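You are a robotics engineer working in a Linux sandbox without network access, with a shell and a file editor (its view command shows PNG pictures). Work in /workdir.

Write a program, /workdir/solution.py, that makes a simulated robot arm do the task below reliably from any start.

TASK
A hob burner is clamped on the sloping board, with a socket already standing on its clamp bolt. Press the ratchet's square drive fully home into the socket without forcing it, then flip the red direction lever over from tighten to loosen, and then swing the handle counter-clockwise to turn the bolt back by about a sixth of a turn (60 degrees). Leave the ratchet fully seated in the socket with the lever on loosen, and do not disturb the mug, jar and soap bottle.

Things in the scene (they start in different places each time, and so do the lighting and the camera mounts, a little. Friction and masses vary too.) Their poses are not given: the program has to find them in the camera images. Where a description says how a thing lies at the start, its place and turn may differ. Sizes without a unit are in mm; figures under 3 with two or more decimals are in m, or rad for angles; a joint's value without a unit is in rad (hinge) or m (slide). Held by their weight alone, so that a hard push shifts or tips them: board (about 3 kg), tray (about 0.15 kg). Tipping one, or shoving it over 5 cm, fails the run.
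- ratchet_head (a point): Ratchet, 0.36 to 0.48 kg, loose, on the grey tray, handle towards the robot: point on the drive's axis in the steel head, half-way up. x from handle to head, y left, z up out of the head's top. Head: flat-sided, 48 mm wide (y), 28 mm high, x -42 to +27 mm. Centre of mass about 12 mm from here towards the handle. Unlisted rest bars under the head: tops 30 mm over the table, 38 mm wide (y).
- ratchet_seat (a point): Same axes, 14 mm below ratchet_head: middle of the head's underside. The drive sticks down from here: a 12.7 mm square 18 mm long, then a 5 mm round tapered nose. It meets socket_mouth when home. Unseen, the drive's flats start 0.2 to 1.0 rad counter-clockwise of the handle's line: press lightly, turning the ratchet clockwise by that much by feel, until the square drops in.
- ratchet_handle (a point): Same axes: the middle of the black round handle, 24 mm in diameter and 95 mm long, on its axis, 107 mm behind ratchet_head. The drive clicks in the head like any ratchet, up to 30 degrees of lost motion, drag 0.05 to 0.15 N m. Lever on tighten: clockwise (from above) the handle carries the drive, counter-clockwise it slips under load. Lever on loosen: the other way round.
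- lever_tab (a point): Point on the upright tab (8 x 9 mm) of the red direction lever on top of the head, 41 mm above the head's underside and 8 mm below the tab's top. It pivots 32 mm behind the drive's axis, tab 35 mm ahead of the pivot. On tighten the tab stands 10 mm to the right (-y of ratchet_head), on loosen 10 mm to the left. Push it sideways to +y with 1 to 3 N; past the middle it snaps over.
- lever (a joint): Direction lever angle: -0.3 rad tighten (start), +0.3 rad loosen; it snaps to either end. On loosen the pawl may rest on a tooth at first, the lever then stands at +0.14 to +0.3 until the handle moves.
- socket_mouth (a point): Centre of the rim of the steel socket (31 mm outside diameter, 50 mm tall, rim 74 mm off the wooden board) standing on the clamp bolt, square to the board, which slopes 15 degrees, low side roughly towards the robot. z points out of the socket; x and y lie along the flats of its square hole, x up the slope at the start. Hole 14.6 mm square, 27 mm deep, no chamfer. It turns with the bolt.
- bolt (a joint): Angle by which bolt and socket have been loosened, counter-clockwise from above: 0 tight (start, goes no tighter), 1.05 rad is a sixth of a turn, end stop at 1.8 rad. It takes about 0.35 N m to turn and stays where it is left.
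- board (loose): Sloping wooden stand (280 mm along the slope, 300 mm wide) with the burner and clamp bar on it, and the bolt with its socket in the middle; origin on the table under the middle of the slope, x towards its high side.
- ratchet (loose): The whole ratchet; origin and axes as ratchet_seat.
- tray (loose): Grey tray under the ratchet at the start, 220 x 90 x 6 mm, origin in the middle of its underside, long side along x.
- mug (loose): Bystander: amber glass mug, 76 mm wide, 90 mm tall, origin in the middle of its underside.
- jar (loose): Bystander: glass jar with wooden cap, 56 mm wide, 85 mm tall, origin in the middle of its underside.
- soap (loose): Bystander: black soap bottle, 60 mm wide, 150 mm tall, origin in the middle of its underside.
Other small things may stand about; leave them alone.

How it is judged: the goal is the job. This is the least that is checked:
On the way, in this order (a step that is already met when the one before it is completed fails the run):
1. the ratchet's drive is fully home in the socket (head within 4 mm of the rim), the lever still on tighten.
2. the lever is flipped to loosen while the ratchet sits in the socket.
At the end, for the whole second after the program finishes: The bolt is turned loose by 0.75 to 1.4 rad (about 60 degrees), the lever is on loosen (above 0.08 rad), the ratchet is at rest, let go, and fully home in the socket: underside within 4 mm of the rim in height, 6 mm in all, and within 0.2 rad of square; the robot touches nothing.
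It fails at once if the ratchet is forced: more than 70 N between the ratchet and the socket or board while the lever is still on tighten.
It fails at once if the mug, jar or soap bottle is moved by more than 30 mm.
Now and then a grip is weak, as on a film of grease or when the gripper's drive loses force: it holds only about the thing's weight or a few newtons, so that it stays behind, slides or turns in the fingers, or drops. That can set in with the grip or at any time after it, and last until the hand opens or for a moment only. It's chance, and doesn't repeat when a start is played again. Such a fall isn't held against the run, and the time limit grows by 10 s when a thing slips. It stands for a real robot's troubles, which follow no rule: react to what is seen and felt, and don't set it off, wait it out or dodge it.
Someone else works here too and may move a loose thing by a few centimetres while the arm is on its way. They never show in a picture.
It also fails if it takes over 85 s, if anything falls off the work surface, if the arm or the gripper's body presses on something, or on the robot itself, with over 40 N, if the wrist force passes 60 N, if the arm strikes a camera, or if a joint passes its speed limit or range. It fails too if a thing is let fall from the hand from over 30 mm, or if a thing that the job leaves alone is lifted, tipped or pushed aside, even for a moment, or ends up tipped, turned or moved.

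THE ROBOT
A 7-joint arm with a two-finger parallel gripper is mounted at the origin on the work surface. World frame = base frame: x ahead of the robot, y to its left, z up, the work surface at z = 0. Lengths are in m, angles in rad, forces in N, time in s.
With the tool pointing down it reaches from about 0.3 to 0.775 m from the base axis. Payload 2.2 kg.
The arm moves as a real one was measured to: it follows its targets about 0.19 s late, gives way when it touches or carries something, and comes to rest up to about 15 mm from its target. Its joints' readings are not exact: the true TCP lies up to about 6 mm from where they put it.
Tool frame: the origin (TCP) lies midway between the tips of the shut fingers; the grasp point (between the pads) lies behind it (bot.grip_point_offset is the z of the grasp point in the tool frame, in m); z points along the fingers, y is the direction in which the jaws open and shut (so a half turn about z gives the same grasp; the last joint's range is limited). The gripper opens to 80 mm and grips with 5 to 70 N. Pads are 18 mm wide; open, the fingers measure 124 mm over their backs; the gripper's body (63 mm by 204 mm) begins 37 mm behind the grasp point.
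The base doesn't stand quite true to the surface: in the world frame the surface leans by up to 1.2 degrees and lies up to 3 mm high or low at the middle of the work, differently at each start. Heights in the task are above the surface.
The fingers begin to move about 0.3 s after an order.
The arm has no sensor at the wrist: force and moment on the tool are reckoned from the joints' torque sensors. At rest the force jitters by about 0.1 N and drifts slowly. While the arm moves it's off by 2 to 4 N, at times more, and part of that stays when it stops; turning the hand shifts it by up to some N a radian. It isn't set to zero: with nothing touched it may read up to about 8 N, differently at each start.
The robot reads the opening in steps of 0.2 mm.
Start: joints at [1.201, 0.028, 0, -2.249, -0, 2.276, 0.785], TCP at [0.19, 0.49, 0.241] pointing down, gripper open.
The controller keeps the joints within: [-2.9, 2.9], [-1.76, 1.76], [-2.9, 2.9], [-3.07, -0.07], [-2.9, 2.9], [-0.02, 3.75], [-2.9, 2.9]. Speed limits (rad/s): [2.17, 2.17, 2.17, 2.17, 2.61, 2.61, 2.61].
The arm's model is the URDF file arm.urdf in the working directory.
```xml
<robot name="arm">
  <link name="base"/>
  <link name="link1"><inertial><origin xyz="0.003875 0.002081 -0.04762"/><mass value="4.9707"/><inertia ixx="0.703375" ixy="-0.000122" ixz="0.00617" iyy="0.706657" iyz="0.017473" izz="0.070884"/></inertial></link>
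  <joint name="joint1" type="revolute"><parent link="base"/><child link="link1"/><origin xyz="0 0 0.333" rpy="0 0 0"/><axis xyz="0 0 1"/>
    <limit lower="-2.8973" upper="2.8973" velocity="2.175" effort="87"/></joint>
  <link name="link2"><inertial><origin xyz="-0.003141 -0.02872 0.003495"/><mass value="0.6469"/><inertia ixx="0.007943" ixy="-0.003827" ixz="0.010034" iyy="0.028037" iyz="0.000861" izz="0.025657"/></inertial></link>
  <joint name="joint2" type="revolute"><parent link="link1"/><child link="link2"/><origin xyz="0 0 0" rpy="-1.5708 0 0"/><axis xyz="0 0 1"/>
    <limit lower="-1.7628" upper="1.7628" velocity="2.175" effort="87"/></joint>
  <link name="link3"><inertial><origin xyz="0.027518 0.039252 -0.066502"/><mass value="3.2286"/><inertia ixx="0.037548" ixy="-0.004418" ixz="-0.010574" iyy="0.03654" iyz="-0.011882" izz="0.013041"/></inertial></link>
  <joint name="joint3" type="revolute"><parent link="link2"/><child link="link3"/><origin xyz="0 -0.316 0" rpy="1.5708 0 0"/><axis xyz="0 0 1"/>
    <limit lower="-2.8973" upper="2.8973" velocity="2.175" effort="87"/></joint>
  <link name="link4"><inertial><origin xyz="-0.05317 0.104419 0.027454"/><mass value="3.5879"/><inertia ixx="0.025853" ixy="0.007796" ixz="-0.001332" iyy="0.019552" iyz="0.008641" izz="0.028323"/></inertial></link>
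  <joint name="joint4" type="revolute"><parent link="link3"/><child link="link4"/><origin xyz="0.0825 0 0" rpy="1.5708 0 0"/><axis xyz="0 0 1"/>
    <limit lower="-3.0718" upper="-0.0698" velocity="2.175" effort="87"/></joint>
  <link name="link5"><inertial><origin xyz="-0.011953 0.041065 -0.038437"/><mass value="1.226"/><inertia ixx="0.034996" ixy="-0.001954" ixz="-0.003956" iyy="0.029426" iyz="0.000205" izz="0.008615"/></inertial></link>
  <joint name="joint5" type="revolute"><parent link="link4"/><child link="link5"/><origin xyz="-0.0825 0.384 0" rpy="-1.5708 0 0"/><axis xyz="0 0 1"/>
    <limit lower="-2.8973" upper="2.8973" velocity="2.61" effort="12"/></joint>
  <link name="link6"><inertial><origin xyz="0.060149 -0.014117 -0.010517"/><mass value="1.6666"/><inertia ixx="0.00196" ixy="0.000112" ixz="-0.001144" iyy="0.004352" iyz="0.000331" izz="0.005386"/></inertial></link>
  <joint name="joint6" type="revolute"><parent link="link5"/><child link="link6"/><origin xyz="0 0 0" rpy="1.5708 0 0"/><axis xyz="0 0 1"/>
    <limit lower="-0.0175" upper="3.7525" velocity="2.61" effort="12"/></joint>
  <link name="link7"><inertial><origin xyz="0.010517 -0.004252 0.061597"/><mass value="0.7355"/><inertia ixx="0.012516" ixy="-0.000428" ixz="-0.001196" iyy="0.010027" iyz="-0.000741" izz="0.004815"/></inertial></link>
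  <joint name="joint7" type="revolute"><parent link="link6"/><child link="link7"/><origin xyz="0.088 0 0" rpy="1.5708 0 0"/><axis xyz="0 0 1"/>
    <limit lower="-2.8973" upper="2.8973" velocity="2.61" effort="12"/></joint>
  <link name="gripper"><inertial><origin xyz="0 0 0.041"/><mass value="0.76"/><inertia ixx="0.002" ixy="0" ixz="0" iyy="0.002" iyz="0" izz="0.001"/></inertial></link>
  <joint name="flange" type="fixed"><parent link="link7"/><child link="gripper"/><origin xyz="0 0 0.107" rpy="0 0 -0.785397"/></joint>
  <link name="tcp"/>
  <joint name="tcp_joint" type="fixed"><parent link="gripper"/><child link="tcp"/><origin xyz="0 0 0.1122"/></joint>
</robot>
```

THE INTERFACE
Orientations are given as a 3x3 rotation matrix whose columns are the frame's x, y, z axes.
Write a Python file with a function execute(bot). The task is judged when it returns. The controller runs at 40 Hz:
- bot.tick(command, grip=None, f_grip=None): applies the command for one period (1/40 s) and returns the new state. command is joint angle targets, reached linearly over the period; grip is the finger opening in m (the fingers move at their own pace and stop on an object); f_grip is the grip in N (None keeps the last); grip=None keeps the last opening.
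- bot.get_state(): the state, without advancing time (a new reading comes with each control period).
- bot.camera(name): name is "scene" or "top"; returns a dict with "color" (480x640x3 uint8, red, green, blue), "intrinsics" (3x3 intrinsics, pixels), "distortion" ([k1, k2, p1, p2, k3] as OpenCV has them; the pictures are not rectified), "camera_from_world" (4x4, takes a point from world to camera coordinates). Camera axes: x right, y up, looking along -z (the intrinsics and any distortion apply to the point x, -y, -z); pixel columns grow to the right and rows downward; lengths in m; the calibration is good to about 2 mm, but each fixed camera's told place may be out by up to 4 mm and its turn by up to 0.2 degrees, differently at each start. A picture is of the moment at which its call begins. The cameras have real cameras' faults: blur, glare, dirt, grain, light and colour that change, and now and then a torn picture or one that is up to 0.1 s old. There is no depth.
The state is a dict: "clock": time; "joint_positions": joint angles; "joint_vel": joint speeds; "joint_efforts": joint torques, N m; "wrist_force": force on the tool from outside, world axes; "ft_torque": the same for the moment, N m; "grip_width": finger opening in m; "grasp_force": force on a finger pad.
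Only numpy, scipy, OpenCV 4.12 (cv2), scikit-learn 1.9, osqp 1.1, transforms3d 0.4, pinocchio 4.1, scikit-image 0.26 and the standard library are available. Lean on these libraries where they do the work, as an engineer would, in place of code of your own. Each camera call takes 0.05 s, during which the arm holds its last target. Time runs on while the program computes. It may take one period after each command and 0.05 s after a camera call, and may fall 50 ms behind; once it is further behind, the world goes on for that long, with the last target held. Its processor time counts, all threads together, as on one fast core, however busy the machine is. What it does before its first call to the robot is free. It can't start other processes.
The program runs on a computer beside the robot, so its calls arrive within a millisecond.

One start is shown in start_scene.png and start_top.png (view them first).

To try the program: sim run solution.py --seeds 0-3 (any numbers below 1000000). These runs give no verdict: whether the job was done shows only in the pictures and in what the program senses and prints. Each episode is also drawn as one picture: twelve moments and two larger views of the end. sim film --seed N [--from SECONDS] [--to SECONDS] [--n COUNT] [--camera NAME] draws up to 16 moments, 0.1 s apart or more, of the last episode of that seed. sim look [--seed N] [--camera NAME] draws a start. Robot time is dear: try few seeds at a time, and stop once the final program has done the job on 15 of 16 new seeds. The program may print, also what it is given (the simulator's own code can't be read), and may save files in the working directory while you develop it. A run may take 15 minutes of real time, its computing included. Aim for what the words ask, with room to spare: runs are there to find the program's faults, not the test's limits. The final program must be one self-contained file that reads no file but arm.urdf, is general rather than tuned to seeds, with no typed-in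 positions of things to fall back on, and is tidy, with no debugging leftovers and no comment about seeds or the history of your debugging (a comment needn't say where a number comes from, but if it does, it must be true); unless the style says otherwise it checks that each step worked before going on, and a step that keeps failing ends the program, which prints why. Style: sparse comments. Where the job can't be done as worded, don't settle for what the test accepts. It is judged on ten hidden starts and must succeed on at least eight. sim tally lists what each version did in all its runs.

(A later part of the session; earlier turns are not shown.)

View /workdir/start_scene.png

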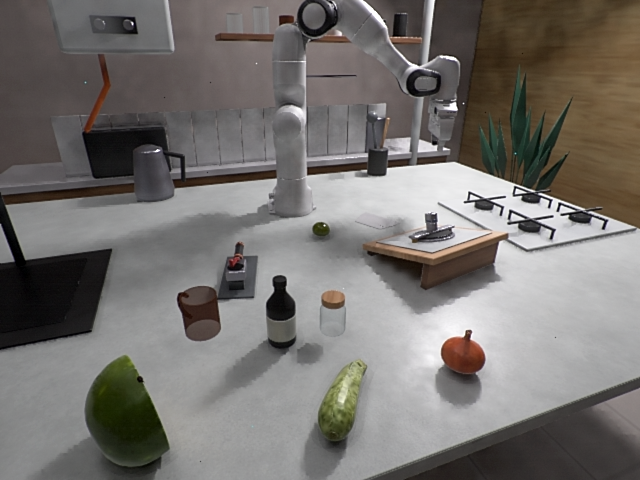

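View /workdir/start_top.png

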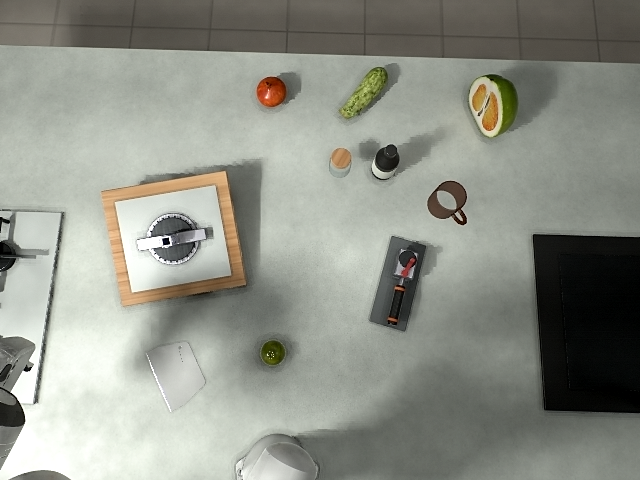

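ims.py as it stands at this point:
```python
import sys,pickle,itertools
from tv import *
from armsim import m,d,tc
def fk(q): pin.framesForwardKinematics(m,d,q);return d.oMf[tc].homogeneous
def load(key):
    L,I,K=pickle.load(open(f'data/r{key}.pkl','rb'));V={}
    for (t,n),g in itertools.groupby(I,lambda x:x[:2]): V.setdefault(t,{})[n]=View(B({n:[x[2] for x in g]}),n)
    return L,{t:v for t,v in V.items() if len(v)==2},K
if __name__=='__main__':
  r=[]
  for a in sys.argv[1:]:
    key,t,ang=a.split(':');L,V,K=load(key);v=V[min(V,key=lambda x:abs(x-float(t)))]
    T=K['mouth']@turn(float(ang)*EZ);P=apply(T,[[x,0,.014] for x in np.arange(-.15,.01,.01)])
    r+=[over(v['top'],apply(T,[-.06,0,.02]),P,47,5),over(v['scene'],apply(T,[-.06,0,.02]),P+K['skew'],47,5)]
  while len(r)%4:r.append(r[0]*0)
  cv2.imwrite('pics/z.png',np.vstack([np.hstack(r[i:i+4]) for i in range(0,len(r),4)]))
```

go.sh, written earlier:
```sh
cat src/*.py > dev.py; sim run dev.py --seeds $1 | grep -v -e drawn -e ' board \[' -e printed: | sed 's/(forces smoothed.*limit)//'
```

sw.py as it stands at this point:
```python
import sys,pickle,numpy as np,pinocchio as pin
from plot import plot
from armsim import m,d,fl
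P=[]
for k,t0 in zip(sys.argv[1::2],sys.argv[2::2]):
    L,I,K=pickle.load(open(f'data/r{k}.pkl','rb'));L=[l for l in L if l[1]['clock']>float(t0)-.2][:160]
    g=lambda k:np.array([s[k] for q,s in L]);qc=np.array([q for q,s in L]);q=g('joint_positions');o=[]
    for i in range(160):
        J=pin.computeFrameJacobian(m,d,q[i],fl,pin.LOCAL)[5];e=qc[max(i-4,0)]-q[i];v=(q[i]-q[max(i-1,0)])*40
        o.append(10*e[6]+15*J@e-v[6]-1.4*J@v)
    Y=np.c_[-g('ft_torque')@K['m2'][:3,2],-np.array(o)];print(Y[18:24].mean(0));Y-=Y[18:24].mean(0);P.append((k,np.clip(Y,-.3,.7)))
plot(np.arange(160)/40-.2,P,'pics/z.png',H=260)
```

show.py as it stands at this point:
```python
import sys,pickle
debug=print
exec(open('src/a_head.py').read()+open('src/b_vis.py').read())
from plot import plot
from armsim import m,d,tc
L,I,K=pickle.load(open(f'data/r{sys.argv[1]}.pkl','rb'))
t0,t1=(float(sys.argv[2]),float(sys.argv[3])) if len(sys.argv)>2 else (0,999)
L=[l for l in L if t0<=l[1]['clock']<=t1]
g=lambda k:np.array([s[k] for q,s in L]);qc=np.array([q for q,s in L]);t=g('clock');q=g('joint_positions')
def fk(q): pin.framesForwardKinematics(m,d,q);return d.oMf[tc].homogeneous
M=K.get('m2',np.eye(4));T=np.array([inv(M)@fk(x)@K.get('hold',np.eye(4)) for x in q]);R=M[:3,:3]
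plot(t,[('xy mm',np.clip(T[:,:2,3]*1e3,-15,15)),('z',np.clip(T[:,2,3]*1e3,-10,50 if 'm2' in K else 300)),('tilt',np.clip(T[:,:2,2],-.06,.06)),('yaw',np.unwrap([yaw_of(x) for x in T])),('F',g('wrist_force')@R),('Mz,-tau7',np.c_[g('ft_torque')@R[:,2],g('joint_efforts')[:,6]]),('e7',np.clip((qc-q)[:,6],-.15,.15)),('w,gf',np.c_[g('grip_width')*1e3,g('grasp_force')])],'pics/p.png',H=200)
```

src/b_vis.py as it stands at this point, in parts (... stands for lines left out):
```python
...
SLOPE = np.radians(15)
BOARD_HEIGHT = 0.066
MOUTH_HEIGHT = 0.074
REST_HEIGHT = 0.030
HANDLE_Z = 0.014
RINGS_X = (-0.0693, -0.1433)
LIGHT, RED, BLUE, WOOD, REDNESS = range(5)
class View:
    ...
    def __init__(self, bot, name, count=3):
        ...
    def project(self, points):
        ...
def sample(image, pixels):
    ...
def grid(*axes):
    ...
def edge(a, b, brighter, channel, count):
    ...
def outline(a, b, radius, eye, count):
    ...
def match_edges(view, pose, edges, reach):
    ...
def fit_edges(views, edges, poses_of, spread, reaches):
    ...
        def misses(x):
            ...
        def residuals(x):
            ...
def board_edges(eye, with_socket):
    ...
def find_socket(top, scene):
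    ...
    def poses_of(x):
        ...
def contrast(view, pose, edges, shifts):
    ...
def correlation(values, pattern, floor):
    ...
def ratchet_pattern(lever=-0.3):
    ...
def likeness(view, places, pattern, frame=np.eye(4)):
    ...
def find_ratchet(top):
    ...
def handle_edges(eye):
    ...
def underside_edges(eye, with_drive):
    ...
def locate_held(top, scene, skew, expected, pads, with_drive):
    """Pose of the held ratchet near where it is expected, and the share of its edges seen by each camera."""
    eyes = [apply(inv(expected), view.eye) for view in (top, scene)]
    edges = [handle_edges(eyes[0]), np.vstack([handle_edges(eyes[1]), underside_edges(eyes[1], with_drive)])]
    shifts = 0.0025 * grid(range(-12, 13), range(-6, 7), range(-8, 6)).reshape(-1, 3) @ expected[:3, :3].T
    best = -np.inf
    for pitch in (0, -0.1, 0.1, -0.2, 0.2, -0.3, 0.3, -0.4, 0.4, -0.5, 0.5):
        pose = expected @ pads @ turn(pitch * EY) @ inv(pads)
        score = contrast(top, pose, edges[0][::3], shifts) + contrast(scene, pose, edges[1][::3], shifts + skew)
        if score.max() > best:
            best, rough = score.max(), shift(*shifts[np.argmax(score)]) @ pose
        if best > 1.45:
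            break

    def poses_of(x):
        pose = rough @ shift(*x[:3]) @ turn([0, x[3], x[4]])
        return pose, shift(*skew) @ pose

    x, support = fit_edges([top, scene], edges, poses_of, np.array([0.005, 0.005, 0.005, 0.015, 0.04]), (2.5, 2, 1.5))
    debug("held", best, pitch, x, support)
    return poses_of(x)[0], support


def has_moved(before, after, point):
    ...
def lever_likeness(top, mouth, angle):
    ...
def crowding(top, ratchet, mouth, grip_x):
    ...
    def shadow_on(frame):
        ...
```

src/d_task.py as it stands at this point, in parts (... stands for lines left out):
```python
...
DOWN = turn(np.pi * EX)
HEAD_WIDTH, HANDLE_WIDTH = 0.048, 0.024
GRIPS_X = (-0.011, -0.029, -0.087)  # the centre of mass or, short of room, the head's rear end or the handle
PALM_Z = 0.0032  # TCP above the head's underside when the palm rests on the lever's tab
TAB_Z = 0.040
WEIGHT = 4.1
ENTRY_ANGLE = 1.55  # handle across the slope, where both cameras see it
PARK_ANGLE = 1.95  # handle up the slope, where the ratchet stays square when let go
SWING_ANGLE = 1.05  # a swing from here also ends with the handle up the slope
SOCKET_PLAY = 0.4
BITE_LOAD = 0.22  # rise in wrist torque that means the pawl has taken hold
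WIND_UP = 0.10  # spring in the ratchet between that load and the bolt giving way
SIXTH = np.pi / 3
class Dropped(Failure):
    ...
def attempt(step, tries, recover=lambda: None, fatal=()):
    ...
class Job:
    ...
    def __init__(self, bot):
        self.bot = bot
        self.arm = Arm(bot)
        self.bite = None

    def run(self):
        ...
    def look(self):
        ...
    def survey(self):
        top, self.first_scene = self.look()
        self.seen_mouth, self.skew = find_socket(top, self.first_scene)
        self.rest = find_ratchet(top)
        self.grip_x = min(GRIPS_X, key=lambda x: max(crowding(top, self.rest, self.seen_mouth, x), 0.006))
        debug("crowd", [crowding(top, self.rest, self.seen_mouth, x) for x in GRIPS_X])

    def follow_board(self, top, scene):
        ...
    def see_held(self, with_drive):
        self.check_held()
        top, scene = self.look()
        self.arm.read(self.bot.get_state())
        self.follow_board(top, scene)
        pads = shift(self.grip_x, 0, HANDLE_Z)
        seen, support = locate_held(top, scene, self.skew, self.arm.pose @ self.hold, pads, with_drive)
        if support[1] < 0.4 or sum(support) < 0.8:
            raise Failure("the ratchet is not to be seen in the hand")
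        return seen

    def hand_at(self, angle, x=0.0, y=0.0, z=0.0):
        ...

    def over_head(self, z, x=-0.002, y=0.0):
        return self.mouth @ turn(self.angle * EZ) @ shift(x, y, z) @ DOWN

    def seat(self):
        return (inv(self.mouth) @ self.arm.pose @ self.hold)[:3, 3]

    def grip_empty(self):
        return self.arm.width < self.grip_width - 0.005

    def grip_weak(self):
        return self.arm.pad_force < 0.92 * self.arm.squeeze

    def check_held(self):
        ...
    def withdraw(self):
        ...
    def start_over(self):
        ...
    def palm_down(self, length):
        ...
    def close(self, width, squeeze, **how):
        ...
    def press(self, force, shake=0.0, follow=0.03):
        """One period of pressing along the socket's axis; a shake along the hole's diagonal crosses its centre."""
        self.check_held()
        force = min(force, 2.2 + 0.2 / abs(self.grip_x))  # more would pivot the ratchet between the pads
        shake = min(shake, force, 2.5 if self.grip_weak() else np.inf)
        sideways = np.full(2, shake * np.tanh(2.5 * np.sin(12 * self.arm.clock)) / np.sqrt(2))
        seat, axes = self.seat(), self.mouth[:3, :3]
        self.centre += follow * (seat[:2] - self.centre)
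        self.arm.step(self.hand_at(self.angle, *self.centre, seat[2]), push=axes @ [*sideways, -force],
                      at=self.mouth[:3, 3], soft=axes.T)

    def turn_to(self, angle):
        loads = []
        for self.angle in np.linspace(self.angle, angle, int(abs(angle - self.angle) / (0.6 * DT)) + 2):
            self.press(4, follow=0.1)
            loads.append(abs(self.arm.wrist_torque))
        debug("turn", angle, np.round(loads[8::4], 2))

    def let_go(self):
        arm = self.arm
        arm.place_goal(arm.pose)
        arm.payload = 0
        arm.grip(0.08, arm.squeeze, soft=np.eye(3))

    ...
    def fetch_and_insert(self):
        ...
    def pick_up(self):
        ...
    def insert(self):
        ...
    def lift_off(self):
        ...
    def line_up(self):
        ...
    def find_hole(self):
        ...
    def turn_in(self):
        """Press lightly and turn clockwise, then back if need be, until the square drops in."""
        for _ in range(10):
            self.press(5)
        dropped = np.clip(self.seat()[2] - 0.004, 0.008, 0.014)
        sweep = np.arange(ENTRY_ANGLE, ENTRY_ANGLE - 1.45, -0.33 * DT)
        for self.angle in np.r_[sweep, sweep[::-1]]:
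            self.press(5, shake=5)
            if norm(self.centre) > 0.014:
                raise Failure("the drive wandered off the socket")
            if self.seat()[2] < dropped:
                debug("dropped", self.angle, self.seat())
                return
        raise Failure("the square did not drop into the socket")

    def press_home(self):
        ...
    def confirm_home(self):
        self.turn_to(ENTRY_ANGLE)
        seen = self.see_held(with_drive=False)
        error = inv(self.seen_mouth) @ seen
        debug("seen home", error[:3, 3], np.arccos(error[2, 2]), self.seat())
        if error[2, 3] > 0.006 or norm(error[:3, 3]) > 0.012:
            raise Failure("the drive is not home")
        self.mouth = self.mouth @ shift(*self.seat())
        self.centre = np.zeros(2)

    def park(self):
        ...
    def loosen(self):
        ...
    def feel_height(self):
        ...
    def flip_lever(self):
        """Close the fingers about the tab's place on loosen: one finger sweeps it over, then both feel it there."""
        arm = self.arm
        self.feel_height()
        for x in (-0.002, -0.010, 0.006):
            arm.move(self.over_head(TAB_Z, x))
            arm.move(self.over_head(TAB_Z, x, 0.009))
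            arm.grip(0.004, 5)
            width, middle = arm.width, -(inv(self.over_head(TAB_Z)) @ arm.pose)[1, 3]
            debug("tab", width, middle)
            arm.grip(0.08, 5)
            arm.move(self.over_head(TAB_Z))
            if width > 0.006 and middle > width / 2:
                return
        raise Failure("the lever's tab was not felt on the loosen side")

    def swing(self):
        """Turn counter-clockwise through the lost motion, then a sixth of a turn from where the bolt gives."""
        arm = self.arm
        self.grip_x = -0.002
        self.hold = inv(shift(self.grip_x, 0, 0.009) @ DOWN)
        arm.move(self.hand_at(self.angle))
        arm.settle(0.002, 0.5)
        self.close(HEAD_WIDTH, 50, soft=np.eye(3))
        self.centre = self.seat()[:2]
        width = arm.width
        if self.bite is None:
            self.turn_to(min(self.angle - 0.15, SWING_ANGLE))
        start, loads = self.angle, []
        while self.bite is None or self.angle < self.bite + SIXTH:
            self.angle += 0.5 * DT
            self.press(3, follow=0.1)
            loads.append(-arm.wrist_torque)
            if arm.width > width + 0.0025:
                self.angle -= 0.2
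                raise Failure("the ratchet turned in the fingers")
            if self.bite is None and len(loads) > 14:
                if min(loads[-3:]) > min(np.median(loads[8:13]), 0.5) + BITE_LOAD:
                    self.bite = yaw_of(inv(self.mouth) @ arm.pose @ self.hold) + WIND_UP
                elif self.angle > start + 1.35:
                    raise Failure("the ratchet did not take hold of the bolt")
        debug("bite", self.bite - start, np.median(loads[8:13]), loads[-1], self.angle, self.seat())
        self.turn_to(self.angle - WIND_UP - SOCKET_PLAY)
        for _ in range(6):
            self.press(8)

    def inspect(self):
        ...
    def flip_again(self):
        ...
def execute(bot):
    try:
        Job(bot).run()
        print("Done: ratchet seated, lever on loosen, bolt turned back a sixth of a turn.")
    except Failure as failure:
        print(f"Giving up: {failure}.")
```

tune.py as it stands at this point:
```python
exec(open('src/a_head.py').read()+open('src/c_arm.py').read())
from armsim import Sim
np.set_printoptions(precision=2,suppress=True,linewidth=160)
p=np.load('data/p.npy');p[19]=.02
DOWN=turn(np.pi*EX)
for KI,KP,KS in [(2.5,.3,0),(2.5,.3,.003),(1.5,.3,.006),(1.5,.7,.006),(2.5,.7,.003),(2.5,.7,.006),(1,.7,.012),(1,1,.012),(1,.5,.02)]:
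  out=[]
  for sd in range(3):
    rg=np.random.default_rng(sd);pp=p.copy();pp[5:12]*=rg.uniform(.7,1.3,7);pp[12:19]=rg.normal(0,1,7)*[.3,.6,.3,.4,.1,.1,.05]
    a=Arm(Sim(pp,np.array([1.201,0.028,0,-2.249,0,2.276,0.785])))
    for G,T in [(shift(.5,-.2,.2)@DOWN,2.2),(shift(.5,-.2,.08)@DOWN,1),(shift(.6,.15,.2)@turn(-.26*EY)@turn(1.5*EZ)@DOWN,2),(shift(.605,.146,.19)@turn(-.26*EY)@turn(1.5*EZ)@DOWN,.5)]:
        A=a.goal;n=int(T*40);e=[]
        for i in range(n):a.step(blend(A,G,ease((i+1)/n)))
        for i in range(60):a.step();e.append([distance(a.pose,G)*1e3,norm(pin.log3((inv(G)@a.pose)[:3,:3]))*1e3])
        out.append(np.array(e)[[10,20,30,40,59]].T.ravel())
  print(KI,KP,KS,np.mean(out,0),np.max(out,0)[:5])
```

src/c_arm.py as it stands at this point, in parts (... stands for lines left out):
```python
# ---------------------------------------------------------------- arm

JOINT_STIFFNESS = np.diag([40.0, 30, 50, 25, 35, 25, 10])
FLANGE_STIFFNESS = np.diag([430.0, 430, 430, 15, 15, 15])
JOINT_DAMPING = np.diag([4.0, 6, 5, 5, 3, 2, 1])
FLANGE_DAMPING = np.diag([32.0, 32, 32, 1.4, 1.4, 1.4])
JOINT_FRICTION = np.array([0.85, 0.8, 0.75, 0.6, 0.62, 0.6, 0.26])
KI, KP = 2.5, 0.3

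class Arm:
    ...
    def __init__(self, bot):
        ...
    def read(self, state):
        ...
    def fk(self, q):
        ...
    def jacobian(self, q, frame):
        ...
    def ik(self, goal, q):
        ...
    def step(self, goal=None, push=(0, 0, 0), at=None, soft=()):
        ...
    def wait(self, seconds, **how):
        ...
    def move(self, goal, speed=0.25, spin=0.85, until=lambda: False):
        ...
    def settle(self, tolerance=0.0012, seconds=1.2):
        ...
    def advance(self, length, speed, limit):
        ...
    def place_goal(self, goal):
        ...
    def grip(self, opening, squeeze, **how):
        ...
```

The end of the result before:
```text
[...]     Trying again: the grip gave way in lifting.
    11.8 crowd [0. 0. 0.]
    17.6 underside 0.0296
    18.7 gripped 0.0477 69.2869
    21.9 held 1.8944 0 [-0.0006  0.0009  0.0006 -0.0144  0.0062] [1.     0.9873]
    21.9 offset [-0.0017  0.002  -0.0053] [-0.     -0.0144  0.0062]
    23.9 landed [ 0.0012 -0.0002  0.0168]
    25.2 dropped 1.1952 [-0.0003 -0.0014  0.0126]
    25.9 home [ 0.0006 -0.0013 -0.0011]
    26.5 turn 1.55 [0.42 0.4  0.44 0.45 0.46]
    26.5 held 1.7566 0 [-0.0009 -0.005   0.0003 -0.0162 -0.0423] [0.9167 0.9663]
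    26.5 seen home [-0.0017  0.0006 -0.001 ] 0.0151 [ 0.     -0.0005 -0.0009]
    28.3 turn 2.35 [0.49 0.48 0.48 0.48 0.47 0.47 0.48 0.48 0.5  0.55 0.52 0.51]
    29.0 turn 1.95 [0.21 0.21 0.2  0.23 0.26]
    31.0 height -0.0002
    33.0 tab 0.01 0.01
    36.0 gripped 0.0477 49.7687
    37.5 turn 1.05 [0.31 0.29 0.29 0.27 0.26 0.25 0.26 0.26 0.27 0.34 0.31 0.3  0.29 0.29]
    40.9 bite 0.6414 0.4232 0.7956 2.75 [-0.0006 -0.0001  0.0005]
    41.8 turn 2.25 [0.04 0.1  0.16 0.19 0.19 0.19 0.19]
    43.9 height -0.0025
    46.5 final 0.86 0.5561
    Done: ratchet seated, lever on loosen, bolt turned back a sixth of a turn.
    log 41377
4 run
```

```bash
cd /workdir; python - <<'E'
from ims import *
for k,a,b in (('90106',7.2,9),('41377',7.3,9),('11728',12,17)):
    L,I,K=pickle.load(open(f'data/r{k}.pkl','rb'))
    print(k,[(round(s['clock'],1),round(s['grasp_force']),round(s['grip_width']*1e3),round(fk(s['joint_positions'])[2,3]*1e3)) for q,s in L[::4] if a<s['clock']<b])
def rep(s,a,b):
    assert a in s,a
    return s.replace(a,b)
s=open('src/b_vis.py').read()
s=rep(s,'''    shifts = 0.0025 * grid(range(-12, 13), range(-6, 7), range(-8, 6)).reshape(-1, 3) @ expected[:3, :3].T
''','''    ranges = [(-12, 13), (-6, 7), (-8, 6)] if with_drive else [(-2, 3), (-2, 3), (-3, 11)]
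    shifts = 0.0025 * grid(*(range(*r) for r in ranges)).reshape(-1, 3) @ expected[:3, :3].T
''')
open('src/b_vis.py','w').write(s)
s=open('src/d_task.py').read()
s=rep(s,'''        seen, support = locate_held(top, scene, self.skew, self.arm.pose @ self.hold, pads, with_drive)
        if support[1] < 0.4 or sum(support) < 0.8:''','''        expected = self.seen_mouth @ inv(self.mouth) @ self.arm.pose @ self.hold
        seen, support = locate_held(top, scene, self.skew, expected, pads, with_drive)
        if support[1] < 0.3 or sum(support) < 0.7:''')
s=rep(s,"norm(error[:3, 3]) > 0.012","norm(self.seat()[:2]) > 0.014")
open('src/d_task.py','w').write(s)
E
sed -i "s/-e printed:/-e printed: -e ' turn [0-9]'/" go.sh; sh go.sh 7,14,17-21,25
```

```text
90106 [(7.3, 69, 48, 37), (7.4, 69, 48, 37), (7.5, 21, 48, 38), (7.6, 18, 48, 39), (7.7, 17, 48, 40), (7.8, 20, 48, 40), (7.9, 20, 48, 40), (8.0, 20, 48, 40), (8.1, 0, 49, 40), (8.2, 0, 56, 39), (8.3, 0, 66, 38), (8.4, 0, 76, 38), (8.5, 0, 80, 38), (8.6, 0, 80, 38), (8.7, 0, 80, 38), (8.8, 0, 80, 38), (8.9, 0, 80, 40), (9.0, 0, 80, 50)]
41377 [(7.3, 1, 52, 35), (7.4, 69, 48, 35), (7.5, 69, 48, 35), (7.6, 11, 48, 36), (7.7, 9, 48, 38), (7.8, 9, 48, 40), (7.9, 20, 48, 40), (8.0, 20, 48, 40), (8.1, 20, 48, 40), (8.2, 0, 50, 40), (8.3, 0, 59, 37), (8.4, 0, 69, 35), (8.5, 0, 78, 34), (8.6, 0, 80, 34), (8.7, 0, 80, 34), (8.8, 0, 80, 34), (8.9, 0, 80, 35)]
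11728 [(12.1, 70, 48, 174), (12.2, 70, 48, 172), (12.3, 70, 48, 171), (12.4, 70, 48, 169), (12.5, 70, 48, 167), (12.6, 70, 48, 165), (12.7, 70, 48, 163), (12.8, 70, 48, 161), (12.9, 70, 48, 161), (13.0, 70, 48, 161), (13.1, 70, 48, 161), (13.2, 70, 48, 161), (13.3, 70, 48, 161), (13.4, 70, 48, 161), (13.5, 70, 48, 161), (13.6, 70, 48, 160), (13.7, 70, 48, 158), (13.8, 70, 48, 158), (13.9, 70, 48, 159), (14.0, 70, 48, 158), (14.1, 70, 48, 157), (14.2, 70, 48, 156), (14.3, 70, 48, 156), (14.4, 70, 48, 156), (14.5, 70, 48, 156), (14.6, 70, 48, 155), (14.7, 70, 48, 154), (14.8, 70, 48, 153), (14.9, 70, 48, 151), (15.0, 70, 48, 149), (15.1, 70, 48, 147), (15.2, 70, 48, 146), (15.3, 70, 48, 145), (15.4, 70, 48, 144), (15.5, 70, 48, 144), (15.6, 70, 48, 143), (15.7, 70, 48, 143), (15.8, 70, 48, 142), (15.9, 70, 48, 142), (16.0, 70, 48, 141), (16.1, 70, 48, 140), (16.2, 70, 48, 140), (16.3, 70, 48, 140), (16.4, 70, 48, 140), (16.5, 70, 48, 141), (16.6, 70, 48, 141), (16.7, 70, 48, 141), (16.8, 70, 48, 141), (16.9, 70, 48, 141), (17.0, 70, 48, 142)]
seed 7: ran (40.61 s, 0.68 s of it while the program computed)
  peaks : {'wrist_N': 11.39, 'joint_speed': 0.73}
    0.0 crowd [0.1438 0.1052 0.0014]
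    6.6 gripped 0.0229 69.509
    9.2 held 1.1721 0.5 [ 0.0013  0.0016  0.0006  0.0062 -0.0028] [0.5038 0.8591]
    9.2 offset [-0.0045  0.0015 -0.0001] [ 0.      0.0062 -0.0028]
    11.8 landed [ 0.001  -0.0006  0.0148]
    15.3 dropped 0.593 [-0.0007 -0.0003  0.0088]
    16.2 home [-0.0009  0.0003 -0.0036]
    17.8 held 0.8758 0.5 [ 0.0005  0.0075 -0.0003 -0.0089  0.0298] [0.4391 0.8225]
    17.8 seen home [-0.0134  0.0001 -0.003 ] 0.0087 [-0.0009 -0.0002 -0.0027]
    23.6 height 0.0026
    25.6 tab 0.0102 0.0096
    28.6 gripped 0.0477 49.6583
    33.5 bite 0.6289 0.4209 0.7966 2.7375 [ 0.0006 -0.      0.0006]
    36.5 height -0.0024
    38.9 final 0.8158 0.5256
    Done: ratchet seated, lever on loosen, bolt turned back a sixth of a turn.
    log 14785
seed 14: ran (39.66 s, 0.68 s of it while the program computed)
  peaks : {'wrist_N': 8.62, 'joint_speed': 0.73}
    0.0 crowd [0.0087 0.0115 0.    ]
    6.7 gripped 0.0229 69.7981
    9.3 held 1.1124 0.5 [-0.0021 -0.0039 -0.0017  0.0054 -0.0528] [0.5099 0.8599]
    9.3 offset [-0.0067  0.0046 -0.0003] [ 0.      0.0054 -0.0528]
    11.5 landed [-0.0011  0.0013  0.0155]
    14.2 dropped 0.7745 [-0.0019 -0.      0.01  ]
    15.0 home [-0.0014  0.0004 -0.0027]
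    16.3 held 0.8697 0.5 [-0.0021  0.0136 -0.0094  0.088   0.0964] [0.4841 0.7845]
    16.3 seen home [-0.022  -0.0001 -0.0025] 0.0161 [-0.0034  0.0004 -0.0017]
    22.2 height 0.0024
    24.2 tab 0.0102 0.01
    27.4 gripped 0.048 49.375
    32.3 bite 0.6286 0.4207 0.796 2.7375 [ 0.     -0.0018  0.0007]
    35.3 height -0.0022
    37.9 final 0.7631 0.5351
    Done: ratchet seated, lever on loosen, bolt turned back a sixth of a turn.
    log 92626
seed 17: ran (38.7 s, 0.35 s of it while the program computed)
  peaks : {'wrist_N': 11.93, 'joint_speed': 0.74}
    0.0 crowd [0. 0. 0.]
    6.4 underside 0.0283
    7.5 gripped 0.0475 69.8959
    10.7 held 1.8508 0 [ 0.0003 -0.0019  0.0011 -0.0151 -0.0242] [1.     0.5942]
    10.7 offset [-0.0068  0.0107 -0.0035] [ 0.     -0.0151 -0.0242]
    12.5 landed [0.0011 0.0003 0.019 ]
    15.4 dropped 0.7085 [-0.0003  0.0005  0.0138]
    16.0 home [-0.0006 -0.0002  0.0012]
    17.4 held 1.6443 0 [ 0.001  -0.0006  0.001  -0.0079 -0.0227] [0.95   0.8826]
    17.4 seen home [-0.0048  0.0008 -0.0003] 0.0082 [-0.0004 -0.0001  0.0012]
    21.9 height 0.0001
    23.8 tab 0.0102 0.0098
    26.8 gripped 0.0477 49.6439
    31.7 bite 0.6414 0.4182 0.7935 2.75 [0.0003 0.0008 0.0008]
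    34.6 height -0.0006
    37.0 final 0.7979 0.4974
    Done: ratchet seated, lever on loosen, bolt turned back a sixth of a turn.
    log 05483
seed 18: ran (38.28 s, 0.38 s of it while the program computed)
  peaks : {'wrist_N': 12.4, 'joint_speed': 0.74}; upsets: ['board was moved 35 mm at 9.1 s']
    0.0 crowd [0. 0. 0.]
    5.9 underside 0.0325
    7.0 gripped 0.048 68.7506
    9.8 held 1.8598 0 [-0.0009  0.0006  0.0032 -0.0261  0.0184] [0.9833 0.9862]
    9.8 offset [-0.0007  0.004  -0.0051] [-0.     -0.0261  0.0184]
    11.9 landed [ 0.0008 -0.0002  0.0178]
    14.7 dropped 0.7085 [-0.0005 -0.0016  0.0134]
    15.4 home [ 0.0006 -0.0014 -0.0002]
    16.8 held 1.5478 0 [-0.0002  0.0007  0.0019 -0.019  -0.0206] [0.8667 0.9621]
    16.8 seen home [-0.0049  0.0013 -0.0006] 0.0187 [ 0.0008 -0.0008  0.    ]
    21.3 height -0.0003
    23.2 tab 0.0102 0.0098
    26.2 gripped 0.048 49.4729
    31.1 bite 0.6297 0.4224 0.7957 2.7375 [ 0.0007 -0.0001  0.001 ]
    34.0 height -0.0006
    36.6 final 0.7703 0.4917
    Done: ratchet seated, lever on loosen, bolt turned back a sixth of a turn.
    log 23765
seed 19: ran (35.36 s, 0.41 s of it while the program computed)
  peaks : {'wrist_N': 12.21, 'joint_speed': 0.69}
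    0.0 crowd [0. 0. 0.]
    6.0 underside 0.0312
    7.1 gripped 0.0477 69.3769
    9.9 held 1.7644 0 [ 0.0001  0.0001  0.0015 -0.0217  0.0071] [0.9667 0.9062]
    9.9 offset [-0.0031  0.0019  0.0006] [ 0.     -0.0217  0.0071]
    11.8 landed [ 0.0007 -0.      0.017 ]
    12.7 dropped 1.3437 [0.0001 0.001  0.0127]
    13.4 home [ 0.0001  0.0005 -0.001 ]
    13.8 held 1.5933 0 [ 0.0015 -0.0046  0.0025 -0.0364 -0.0475] [0.8833 0.7294]
    13.8 seen home [-0.0014  0.0016  0.0017] 0.0349 [-0.001   0.0001 -0.0008]
    18.3 height -0.002
    20.2 tab 0.01 0.0098
    23.2 gripped 0.0477 49.9106
    28.1 bite 0.6409 0.4266 0.7978 2.75 [-0.0027 -0.0022  0.0003]
    31.1 height -0.0014
    33.6 final 0.8007 0.5169
    Done: ratchet seated, lever on loosen, bolt turned back a sixth of a turn.
    log 59970
seed 20: ran (36.32 s, 0.37 s of it while the program computed)
  peaks : {'wrist_N': 12.37, 'joint_speed': 0.74}; upsets: ['board was moved 26 mm at 9.7 s']
    0.0 crowd [0. 0. 0.]
    6.2 underside 0.0335
    7.3 gripped 0.0482 68.5459
    10.7 held 1.7518 0 [ 0.0008  0.0036  0.0003 -0.0167  0.0296] [1.     0.8966]
    10.7 offset [-0.0025 -0.002  -0.0031] [-0.     -0.0167  0.0296]
    12.7 landed [ 0.0012 -0.0006  0.0171]
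    13.8 dropped 1.2695 [ 0.0006 -0.0001  0.0126]
    14.5 home [ 0.0006 -0.0012 -0.0004]
    15.0 held 1.4857 0 [ 0.0009 -0.0021 -0.0005 -0.0094 -0.039 ] [0.9333 0.6863]
    15.0 seen home [-0.0027  0.0003 -0.0007] 0.0082 [ 0.0001 -0.0005 -0.0002]
    19.4 height -0.0008
    21.4 tab 0.0102 0.0099
    24.4 gripped 0.0477 49.7452
    29.3 bite 0.6295 0.4253 0.7974 2.7375 [-0.0014 -0.0006  0.0005]
    32.3 height -0.0025
    34.6 final 0.8253 0.501
    Done: ratchet seated, lever on loosen, bolt turned back a sixth of a turn.
    log 57916
seed 21: ran (35.41 s, 0.36 s of it while the program computed)
  peaks : {'wrist_N': 12.87, 'joint_speed': 0.72}
    0.0 crowd [0. 0. 0.]
    6.1 underside 0.0338
    7.2 gripped 0.0477 69.3707
    10.0 held 1.8851 0 [ 0.0001  0.001  -0.001   0.0024  0.0023] [1.     0.9779]
    10.0 offset [-0.0019  0.0006  0.0037] [0.     0.0024 0.0023]
    12.0 landed [0.0007 0.0007 0.018 ]
    12.8 dropped 1.3685 [0.0002 0.0002 0.0138]
    13.5 home [ 0.0004 -0.0003  0.0004]
    13.9 held 1.6769 0 [ 0.001  -0.0026 -0.     -0.0099 -0.0408] [0.9167 0.9662]
    13.9 seen home [-0.0035  0.0007  0.0006] 0.0065 [-0.0011 -0.0003  0.0006]
    18.3 height -0.0024
    20.3 tab 0.01 0.0097
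    23.2 gripped 0.0477 50.0007
    28.2 bite 0.6665 0.4309 0.8028 2.775 [-0.0053 -0.0025 -0.0038]
    31.2 height -0.001
    33.7 final 0.7929 0.4817
    Done: ratchet seated, lever on loosen, bolt turned back a sixth of a turn.
    log 07238
seed 25: ran (37.62 s, 0.39 s of it while the program computed)
  peaks : {'wrist_N': 11.77, 'joint_speed': 0.74}
    0.0 crowd [0.     0.     0.0009]
    6.1 underside 0.0324
    7.2 gripped 0.0475 69.9332
    9.8 held 1.9071 0 [-0.0003 -0.0035 -0.0006  0.017  -0.0294] [1.     0.9938]
    9.8 offset [-0.0057  0.0029 -0.0045] [-0.      0.017  -0.0294]
    12.2 landed [ 0.0012 -0.0001  0.0178]
    14.3 dropped 0.9477 [0.0009 0.0011 0.0132]
    15.1 home [ 0.001   0.0006 -0.0003]
    16.1 held 1.7369 0 [ 0.0007 -0.0025 -0.0002 -0.0067 -0.0479] [0.9833 0.9428]
    16.1 seen home [0.0007 0.0005 0.0034] 0.0328 [ 0.0032 -0.0002  0.0036]
    20.5 height -0.0002
    22.4 tab 0.0102 0.0093
    25.4 gripped 0.048 49.303
    30.3 bite 0.6293 0.4192 0.8055 2.7375 [ 0.001  -0.0004  0.0005]
    33.4 height -0.002
    35.9 final 0.7887 0.5059
    Done: ratchet seated, lever on loosen, bolt turned back a sixth of a turn.
    log 69676
8 run
```

```bash
cd /workdir; python - <<'E'
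import re
def rep(s,a,b):
    assert a in s,a
    return s.replace(a,b)
s=open('src/d_task.py').read()
a=s.index("    def turn_to");b=s.index("    def let_go")
s=s[:a]+'''    def turn_to(self, goal):
        for angle in np.linspace(self.angle, goal, int(abs(goal - self.angle) / (0.6 * DT)) + 2):
            self.angle = angle
            self.press(3.5 + self.arm.payload, follow=0.1)

'''+s[b:]
s=rep(s,'''        for self.angle in np.r_[sweep, sweep[::-1]]:
''','''        for angle in np.r_[sweep, sweep[::-1]]:
            self.angle = angle
''')
s=rep(s,"self.centre += follow * (seat[:2] - self.centre)","self.centre = np.clip(self.centre + follow * (seat[:2] - self.centre), -0.009, 0.009)")
s=rep(s,"if norm(self.centre) > 0.014","if norm(self.seat()[:2]) > 0.015")
s=rep(s,"        self.bite = None\n","        self.rest = None\n        self.bite = None\n")
s=rep(s,'''        self.rest = find_ratchet(top)
''','''        rest = find_ratchet(top)
        if self.rest is not None and distance(rest, self.rest) > 0.07:
            raise Failure("the ratchet has fallen where it cannot be picked up squarely")
        self.rest = rest
''')
s=s.replace("first_scene","surveyed_scene")
s=rep(s,'''        self.centre = np.zeros(2)
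''','''        self.centre = np.zeros(2)
        print(f"Drive home: head seen {1000 * error[2, 3]:+.0f} mm from the rim.")
''')
s=rep(s,'''middle > width / 2:
''','''middle > width / 2:
                print(f"Lever flipped: tab felt {1000 * middle:.0f} mm to the left.")
''')
s=rep(s,'''        self.turn_to(self.angle - WIND_UP - SOCKET_PLAY)
''','''        print(f"Bolt turned: the handle went {self.handle_angle() - self.bite:.2f} rad under load.")
        self.turn_to(self.angle - WIND_UP - SOCKET_PLAY)
''')
s=rep(s,"yaw_of(inv(self.mouth) @ arm.pose @ self.hold) + WIND_UP","self.handle_angle() + WIND_UP")
s=rep(s,'''    def grip_empty''','''    def handle_angle(self):
        return self.angle + yaw_of(inv(self.mouth @ turn(self.angle * EZ)) @ self.arm.pose @ self.hold)

    def grip_empty''')
s=rep(s,'''        debug("bite"''','''        for _ in range(4):
            self.press(3, follow=0.1)
        debug("bite"''')
s=rep(s,'"Done: ratchet seated, lever on loosen, bolt turned back a sixth of a turn."','"Done: the ratchet is left seated with its lever on loosen."')
open('src/d_task.py','w').write(s)
s=open('src/c_arm.py').read()
s=rep(s,"JOINT_STIFFNESS = np","# A rough model of the arm's servo: springs and dampers at the joints and at the flange.\nJOINT_STIFFNESS = np")
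open('src/c_arm.py','w').write(s)
s=''.join(open(f'src/{n}.py').read() for n in ('a_head','b_vis','c_arm','d_task'))
s=re.sub(r'(?m)^ *(debug\(|KEEP\.).*\n','',s)
open('solution.py','w').write(s)
E
grep -n -i -e debug -e keep -e seed solution.py; wc -l solution.py; sed -n '/-- job/,$p' solution.py; sim run solution.py --seeds 100-107 | sed 's/(forces smoothed.*limit)//'
```

```text
228:    values, pattern = values - values.mean(-1, keepdims=True), pattern - pattern.mean()
898 solution.py
# ---------------------------------------------------------------- job

DOWN = turn(np.pi * EX)
HEAD_WIDTH, HANDLE_WIDTH = 0.048, 0.024
GRIPS_X = (-0.011, -0.029, -0.087)  # the centre of mass or, short of room, the head's rear end or the handle
PALM_Z = 0.0032  # TCP above the head's underside when the palm rests on the lever's tab
TAB_Z = 0.040
WEIGHT = 4.1
ENTRY_ANGLE = 1.55  # handle across the slope, where both cameras see it
PARK_ANGLE = 1.95  # handle up the slope, where the ratchet stays square when let go
SWING_ANGLE = 1.05  # a swing from here also ends with the handle up the slope
SOCKET_PLAY = 0.4
BITE_LOAD = 0.22  # rise in wrist torque that means the pawl has taken hold
WIND_UP = 0.10  # spring in the ratchet between that load and the bolt giving way
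SIXTH = np.pi / 3


class Dropped(Failure):
    """The ratchet has left the hand."""


def attempt(step, tries, recover=lambda: None, fatal=()):
    for left in reversed(range(tries)):
        try:
            return step()
        except Failure as failure:
            if not left or isinstance(failure, fatal):
                raise
            print(f"Trying again: {failure}.")
            recover()


class Job:
    """seen_mouth is the socket as the cameras place it, mouth the socket as the arm's joints place it."""

    def __init__(self, bot):
        self.bot = bot
        self.arm = Arm(bot)
        self.rest = None
        self.bite = None

    def run(self):
        attempt(self.survey, 3)
        attempt(self.fetch_and_insert, 4, self.start_over)
        self.park()
        attempt(self.loosen, 3)
        attempt(self.inspect, 2, self.flip_again)

    # -- looking and feeling

    def look(self):
        return View(self.bot, "top"), View(self.bot, "scene")

    def survey(self):
        top, self.surveyed_scene = self.look()
        self.seen_mouth, self.skew = find_socket(top, self.surveyed_scene)
        rest = find_ratchet(top)
        if self.rest is not None and distance(rest, self.rest) > 0.07:
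            raise Failure("the ratchet has fallen where it cannot be picked up squarely")
        self.rest = rest
        self.grip_x = min(GRIPS_X, key=lambda x: max(crowding(top, self.rest, self.seen_mouth, x), 0.006))

    def follow_board(self, top, scene):
        """Update the socket's place; returns True if the board has been moved."""
        try:
            mouth, _ = find_socket(top, scene)
        except Failure:
            return False
        moved = distance(mouth, self.seen_mouth) > 0.004
        if moved:
            self.mouth = mouth @ inv(self.seen_mouth) @ self.mouth
            self.seen_mouth = mouth
        return moved

    def see_held(self, with_drive):
        self.check_held()
        top, scene = self.look()
        self.arm.read(self.bot.get_state())
        self.follow_board(top, scene)
        pads = shift(self.grip_x, 0, HANDLE_Z)
        expected = self.seen_mouth @ inv(self.mouth) @ self.arm.pose @ self.hold
        seen, support = locate_held(top, scene, self.skew, expected, pads, with_drive)
        if support[1] < 0.3 or sum(support) < 0.7:
            raise Failure("the ratchet is not to be seen in the hand")
        return seen

    def hand_at(self, angle, x=0.0, y=0.0, z=0.0):
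        """The hand's pose for the ratchet's seat at a place and angle in the socket's frame."""
        return self.mouth @ shift(x, y, z) @ turn(angle * EZ) @ inv(self.hold)

    def over_head(self, z, x=-0.002, y=0.0):
        return self.mouth @ turn(self.angle * EZ) @ shift(x, y, z) @ DOWN

    def seat(self):
        return (inv(self.mouth) @ self.arm.pose @ self.hold)[:3, 3]

    def handle_angle(self):
        return self.angle + yaw_of(inv(self.mouth @ turn(self.angle * EZ)) @ self.arm.pose @ self.hold)

    def grip_empty(self):
        return self.arm.width < self.grip_width - 0.005

    def grip_weak(self):
        return self.arm.pad_force < 0.92 * self.arm.squeeze

    def check_held(self):
        if self.grip_empty():
            raise Dropped("the ratchet slipped out of the hand")

    # -- small motions

    def withdraw(self):
        arm = self.arm
        arm.move(shift(z=max(0.0, 0.23 - arm.goal[2, 3])) @ arm.goal)
        yaw = np.clip((yaw_of(arm.goal) + 1.8) % (2 * np.pi) - 1.3, 0.5, 3.3)
        arm.move(shift(0.3, 0.35, 0.28) @ turn(yaw * EZ) @ DOWN, 0.35)

    def start_over(self):
        if not self.grip_empty() and self.arm.payload:
            raise Failure("the drive would not go into the socket")
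        self.arm.payload = 0
        self.arm.grip(0.08, 20)
        self.withdraw()
        attempt(self.survey, 3)

    def palm_down(self, length):
        """Lower the open hand until the palm meets the lever's tab; returns the hand's pose there."""
        if not self.arm.advance(length, 0.03, 4):
            raise Failure("the palm did not meet the ratchet")
        return self.arm.goal

    def close(self, width, squeeze, **how):
        """Grip; should the ratchet slip out, the fingers stop short of the lever's tab."""
        self.grip_width = width
        self.arm.grip(width - 0.012, squeeze, **how)
        if abs(self.arm.width - width) > 0.004:
            raise Failure("the fingers did not close squarely on the ratchet")
        if self.grip_weak():
            raise Failure("the grip is weak")

    def press(self, force, shake=0.0, follow=0.03):
        """One period of pressing along the socket's axis; a shake along the hole's diagonal crosses its centre."""
        self.check_held()
        force = min(force, 2.2 + 0.2 / abs(self.grip_x))  # more would pivot the ratchet between the pads
        shake = min(shake, force, 2.5 if self.grip_weak() else np.inf)
        sideways = np.full(2, shake * np.tanh(2.5 * np.sin(12 * self.arm.clock)) / np.sqrt(2))
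        seat, axes = self.seat(), self.mouth[:3, :3]
        self.centre = np.clip(self.centre + follow * (seat[:2] - self.centre), -0.009, 0.009)
        self.arm.step(self.hand_at(self.angle, *self.centre, seat[2]), push=axes @ [*sideways, -force],
                      at=self.mouth[:3, 3], soft=axes.T)

    def turn_to(self, goal):
        for angle in np.linspace(self.angle, goal, int(abs(goal - self.angle) / (0.6 * DT)) + 2):
            self.angle = angle
            self.press(3.5 + self.arm.payload, follow=0.1)

    def let_go(self):
        arm = self.arm
        arm.place_goal(arm.pose)
        arm.payload = 0
        arm.grip(0.08, arm.squeeze, soft=np.eye(3))

    # -- ratchet into the socket

    def fetch_and_insert(self):
        self.pick_up()
        self.mouth = self.seen_mouth
        attempt(self.insert, 3, self.lift_off, fatal=Dropped)

    def pick_up(self):
        arm = self.arm
        self.grip_width = HANDLE_WIDTH if self.grip_x == GRIPS_X[-1] else HEAD_WIDTH
        over = self.rest @ shift(self.grip_x)
        arm.move(over @ shift(z=0.18) @ DOWN, 0.33)
        arm.move(over @ shift(z=0.06) @ DOWN)
        arm.settle(0.002)
        if has_moved(self.surveyed_scene, View(self.bot, "scene"), apply(self.rest, [-0.02, -0.004, 0.035])):
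            raise Failure("the ratchet was moved")
        if self.grip_x == GRIPS_X[0]:
            underside = self.palm_down(0.072)[2, 3] - PALM_Z
            if abs(underside - REST_HEIGHT) > 0.013:
                raise Failure("the ratchet is not where it was seen")
            arm.move(arm.goal @ shift(z=-0.003))
        else:
            underside = REST_HEIGHT
            if arm.advance(0.057, 0.04, 4):
                raise Failure("the hand met something on its way to the handle")
        self.close(self.grip_width, 70)
        self.hold = inv(shift(self.grip_x, 0, arm.pose[2, 3] - underside) @ DOWN)
        self.fresh_grip = True

        arm.payload = WEIGHT
        resting = arm.goal
        if arm.move(shift(z=0.175) @ resting, 0.15, until=self.grip_weak):
            arm.move(resting, 0.15, until=self.grip_empty)
            arm.payload = 0
            raise Failure("the grip gave way in lifting")

    def insert(self):
        self.line_up()
        self.find_hole()
        self.turn_in()
        self.press_home()
        self.confirm_home()

    def lift_off(self):
        rise = max(0.0, 0.048 - self.seat()[2])
        self.arm.place_goal(self.arm.pose)
        self.arm.move(shift(*rise * self.mouth[:3, 2]) @ self.arm.goal)

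    def line_up(self):
        """Hover over the socket and measure ratchet against socket, which cancels camera and joint errors."""
        arm = self.arm
        self.angle = ENTRY_ANGLE
        arm.move(self.hand_at(self.angle, z=0.048), 0.3, 1.15, until=self.grip_empty)
        arm.wait(0.3)
        seen = self.see_held(with_drive=True)
        expected = arm.pose @ self.hold
        twist = turn(pin.log3(expected[:3, :3].T @ seen[:3, :3]))
        pads = shift(self.grip_x, 0, HANDLE_Z)
        self.hold = self.hold @ pads @ twist @ inv(pads)
        offset = (seen - arm.pose @ self.hold)[:3, 3]
        # What is too much for a calibration error is a slide in the fingers; the error also misplaced the grip.
        along = offset @ seen[:3, 0]
        slide = along - np.clip(along, -0.012, 0.012)
        if self.fresh_grip:
            slide += np.clip(-0.5 * offset @ self.rest[:3, 0], -0.004, 0.004)
        self.fresh_grip = False
        self.hold = self.hold @ shift(slide)
        self.mouth = shift(*(slide * seen[:3, 0] - offset)) @ self.seen_mouth
        arm.move(self.hand_at(self.angle, z=0.031))
        arm.settle(0.001, 0.5)

    def find_hole(self):
        """Set the nose down and, if it stands on the rim, slide it in a spiral until it sinks in."""
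        arm = self.arm
        self.check_held()
        arm.advance(0.03, 0.02, 3)
        landing, normal, trim = self.seat(), self.mouth[:3, 2], arm.trim
        if abs(landing[2] - 0.018) > 0.003 and self.follow_board(*self.look()):
            raise Failure("the board was moved")
        if landing[2] > 0.0205:
            for phase in 9 * np.sqrt(np.arange(0, 5, DT)):
                x, y = landing[:2] + 0.00045 * phase * np.array([np.cos(phase), np.sin(phase)])
                arm.step(self.hand_at(self.angle, x, y, self.seat()[2]), push=-5 * normal, at=self.mouth[:3, 3],
                         soft=[normal])
                caught = distance(arm.fk(arm.q_due), arm.pose) > 0.005
                if caught or self.seat()[2] < landing[2] - 0.002:
                    break
            else:
                raise Failure("the nose did not find the hole")
            arm.trim = trim
        self.centre = self.seat()[:2]

    def turn_in(self):
        """Press lightly and turn clockwise, then back if need be, until the square drops in."""
        for _ in range(10):
            self.press(5)
        dropped = np.clip(self.seat()[2] - 0.004, 0.008, 0.014)
        sweep = np.arange(ENTRY_ANGLE, ENTRY_ANGLE - 1.45, -0.33 * DT)
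        for angle in np.r_[sweep, sweep[::-1]]:
            self.angle = angle
            self.press(5, shake=5)
            if norm(self.seat()[:2]) > 0.015:
                raise Failure("the drive wandered off the socket")
            if self.seat()[2] < dropped:
                return
        raise Failure("the square did not drop into the socket")

    def press_home(self):
        heights = deque([np.inf], maxlen=12)
        for t in np.arange(0, 4, DT):
            self.press(min(7 + 4 * t, 18), shake=4 * (t > 1))
            heights.append(self.seat()[2])
            if heights[-1] < -0.008 or (np.ptp(heights) < 0.0003 and heights[-1] < 0.004):
                break

    def confirm_home(self):
        self.turn_to(ENTRY_ANGLE)
        seen = self.see_held(with_drive=False)
        error = inv(self.seen_mouth) @ seen
        if error[2, 3] > 0.006 or norm(self.seat()[:2]) > 0.014:
            raise Failure("the drive is not home")
        self.mouth = self.mouth @ shift(*self.seat())
        self.centre = np.zeros(2)
        print(f"Drive home: head seen {1000 * error[2, 3]:+.0f} mm from the rim.")

    def park(self):
        """Click the handle up the slope, take up the play through which it would sag, and let go."""
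        try:
            self.turn_to(PARK_ANGLE + SOCKET_PLAY)
            self.turn_to(PARK_ANGLE)
        except Dropped as slip:
            print(f"Carrying on, as it is in the socket: {slip}.")
        self.let_go()

    # -- lever and bolt

    def loosen(self):
        try:
            if self.bite is None:
                self.flip_lever()
            self.swing()
        finally:
            self.let_go()

    def feel_height(self):
        """Pat the ratchet home with the palm; returns how much higher it sits than was thought."""
        if distance(self.arm.goal, self.over_head(0.01)) > 0.02:
            self.arm.move(self.arm.goal @ shift(z=-0.035))
            self.arm.move(self.over_head(TAB_Z))
        self.arm.move(self.over_head(0.018))
        height = (inv(self.mouth) @ self.palm_down(0.035))[2, 3] - PALM_Z
        self.mouth = self.mouth @ shift(z=height)
        return height

    def flip_lever(self):
        """Close the fingers about the tab's place on loosen: one finger sweeps it over, then both feel it there."""
        arm = self.arm
        self.feel_height()
        for x in (-0.002, -0.010, 0.006):
            arm.move(self.over_head(TAB_Z, x))
            arm.move(self.over_head(TAB_Z, x, 0.009))
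            arm.grip(0.004, 5)
            width, middle = arm.width, -(inv(self.over_head(TAB_Z)) @ arm.pose)[1, 3]
            arm.grip(0.08, 5)
            arm.move(self.over_head(TAB_Z))
            if width > 0.006 and middle > width / 2:
                print(f"Lever flipped: tab felt {1000 * middle:.0f} mm to the left.")
                return
        raise Failure("the lever's tab was not felt on the loosen side")

    def swing(self):
        """Turn counter-clockwise through the lost motion, then a sixth of a turn from where the bolt gives."""
        arm = self.arm
        self.grip_x = -0.002
        self.hold = inv(shift(self.grip_x, 0, 0.009) @ DOWN)
        arm.move(self.hand_at(self.angle))
        arm.settle(0.002, 0.5)
        self.close(HEAD_WIDTH, 50, soft=np.eye(3))
        self.centre = self.seat()[:2]
        width = arm.width
        if self.bite is None:
            self.turn_to(min(self.angle - 0.15, SWING_ANGLE))
        start, loads = self.angle, []
        while self.bite is None or self.angle < self.bite + SIXTH:
            self.angle += 0.5 * DT
            self.press(3, follow=0.1)
            loads.append(-arm.wrist_torque)
            if arm.width > width + 0.0025:
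                self.angle -= 0.2
                raise Failure("the ratchet turned in the fingers")
            if self.bite is None and len(loads) > 14:
                if min(loads[-3:]) > min(np.median(loads[8:13]), 0.5) + BITE_LOAD:
                    self.bite = self.handle_angle() + WIND_UP
                elif self.angle > start + 1.35:
                    raise Failure("the ratchet did not take hold of the bolt")
        for _ in range(4):
            self.press(3, follow=0.1)
        print(f"Bolt turned: the handle went {self.handle_angle() - self.bite:.2f} rad under load.")
        self.turn_to(self.angle - WIND_UP - SOCKET_PLAY)
        for _ in range(6):
            self.press(8)

    def inspect(self):
        height = self.feel_height()
        self.arm.move(self.over_head(0.07))
        self.withdraw()
        top, scene = self.look()
        self.follow_board(top, scene)
        on_loosen, on_tighten = lever_likeness(top, self.seen_mouth, self.angle)
        if height > 0.003 or max(on_loosen, on_tighten) < 0.45:
            raise Failure("the ratchet is not left fully seated")
        if on_loosen < on_tighten:
            raise Failure("the lever is not left on loosen")

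    def flip_again(self):
        self.arm.move(self.over_head(0.08))
        self.flip_lever()


def execute(bot):
    try:
        Job(bot).run()
        print("Done: the ratchet is left seated with its lever on loosen.")
    except Failure as failure:
        print(f"Giving up: {failure}.")
seed 100: ran (37.02 s, 0.39 s of it while the program computed)
  peaks : {'wrist_N': 10.89, 'joint_speed': 0.74}
  printed:
    Drive home: head seen +1 mm from the rim.
    Lever flipped: tab felt 10 mm to the left.
    Bolt turned: the handle went 1.05 rad under load.
    Done: the ratchet is left seated with its lever on loosen.
seed 101: ran (35.81 s, 0.33 s of it while the program computed)
  peaks : {'wrist_N': 11.4, 'joint_speed': 0.73}
  printed:
    Drive home: head seen -0 mm from the rim.
    Lever flipped: tab felt 10 mm to the left.
    Bolt turned: the handle went 1.05 rad under load.
    Done: the ratchet is left seated with its lever on loosen.
seed 102: ran (47.14 s, 0.42 s of it while the program computed)
  peaks : {'wrist_N': 15.13, 'joint_speed': 0.69}; upsets: ['board was moved 26 mm at 21.0 s']
  printed:
    Trying again: the grip gave way in lifting.
    Drive home: head seen -0 mm from the rim.
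    Lever flipped: tab felt 10 mm to the left.
    Bolt turned: the handle went 1.05 rad under load.
    Done: the ratchet is left seated with its lever on loosen.
seed 103: ran (41.1 s, 0.55 s of it while the program computed)
  peaks : {'wrist_N': 12.7, 'joint_speed': 0.74}; upsets: ['board was moved 18 mm at 9.2 s']
  printed:
    Drive home: head seen -2 mm from the rim.
    Lever flipped: tab felt 9 mm to the left.
    Bolt turned: the handle went 1.05 rad under load.
    Done: the ratchet is left seated with its lever on loosen.
seed 104: ran (37.92 s, 0.32 s of it while the program computed)
  peaks : {'wrist_N': 11.91, 'joint_speed': 0.69}
  printed:
    Drive home: head seen -0 mm from the rim.
    Lever flipped: tab felt 10 mm to the left.
    Bolt turned: the handle went 1.05 rad under load.
    Done: the ratchet is left seated with its lever on loosen.
seed 105: ran (36.51 s, 0.28 s of it while the program computed)
  peaks : {'wrist_N': 12.28, 'joint_speed': 0.74}; upsets: ['board was moved 29 mm at 9.7 s']
  printed:
    Drive home: head seen -1 mm from the rim.
    Lever flipped: tab felt 9 mm to the left.
    Bolt turned: the handle went 1.05 rad under load.
    Done: the ratchet is left seated with its lever on loosen.
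seed 106: ran (37.84 s, 0.59 s of it while the program computed)
  peaks : {'wrist_N': 8.73, 'joint_speed': 0.71}
  printed:
    Drive home: head seen -3 mm from the rim.
    Lever flipped: tab felt 10 mm to the left.
    Bolt turned: the handle went 1.05 rad under load.
    Done: the ratchet is left seated with its lever on loosen.
seed 107: ran (36.39 s, 0.29 s of it while the program computed)
  peaks : {'wrist_N': 12.65, 'joint_speed': 0.74}
  printed:
    Drive home: head seen -1 mm from the rim.
    Lever flipped: tab felt 10 mm to the left.
    Bolt turned: the handle went 1.05 rad under load.
    Done: the ratchet is left seated with its lever on loosen.
seed 100 drawn, picture: /workdir/pics/film_57_100.png
seed 101 drawn, picture: /workdir/pics/film_57_101.png
seed 102 drawn, picture: /workdir/pics/film_57_102.png
seed 103 drawn, picture: /workdir/pics/film_57_103.png
seed 104 drawn, picture: /workdir/pics/film_57_104.png
seed 105 drawn, picture: /workdir/pics/film_57_105.png
seed 106 drawn, picture: /workdir/pics/film_57_106.png
seed 107 drawn, picture: /workdir/pics/film_57_107.png
8 run
```

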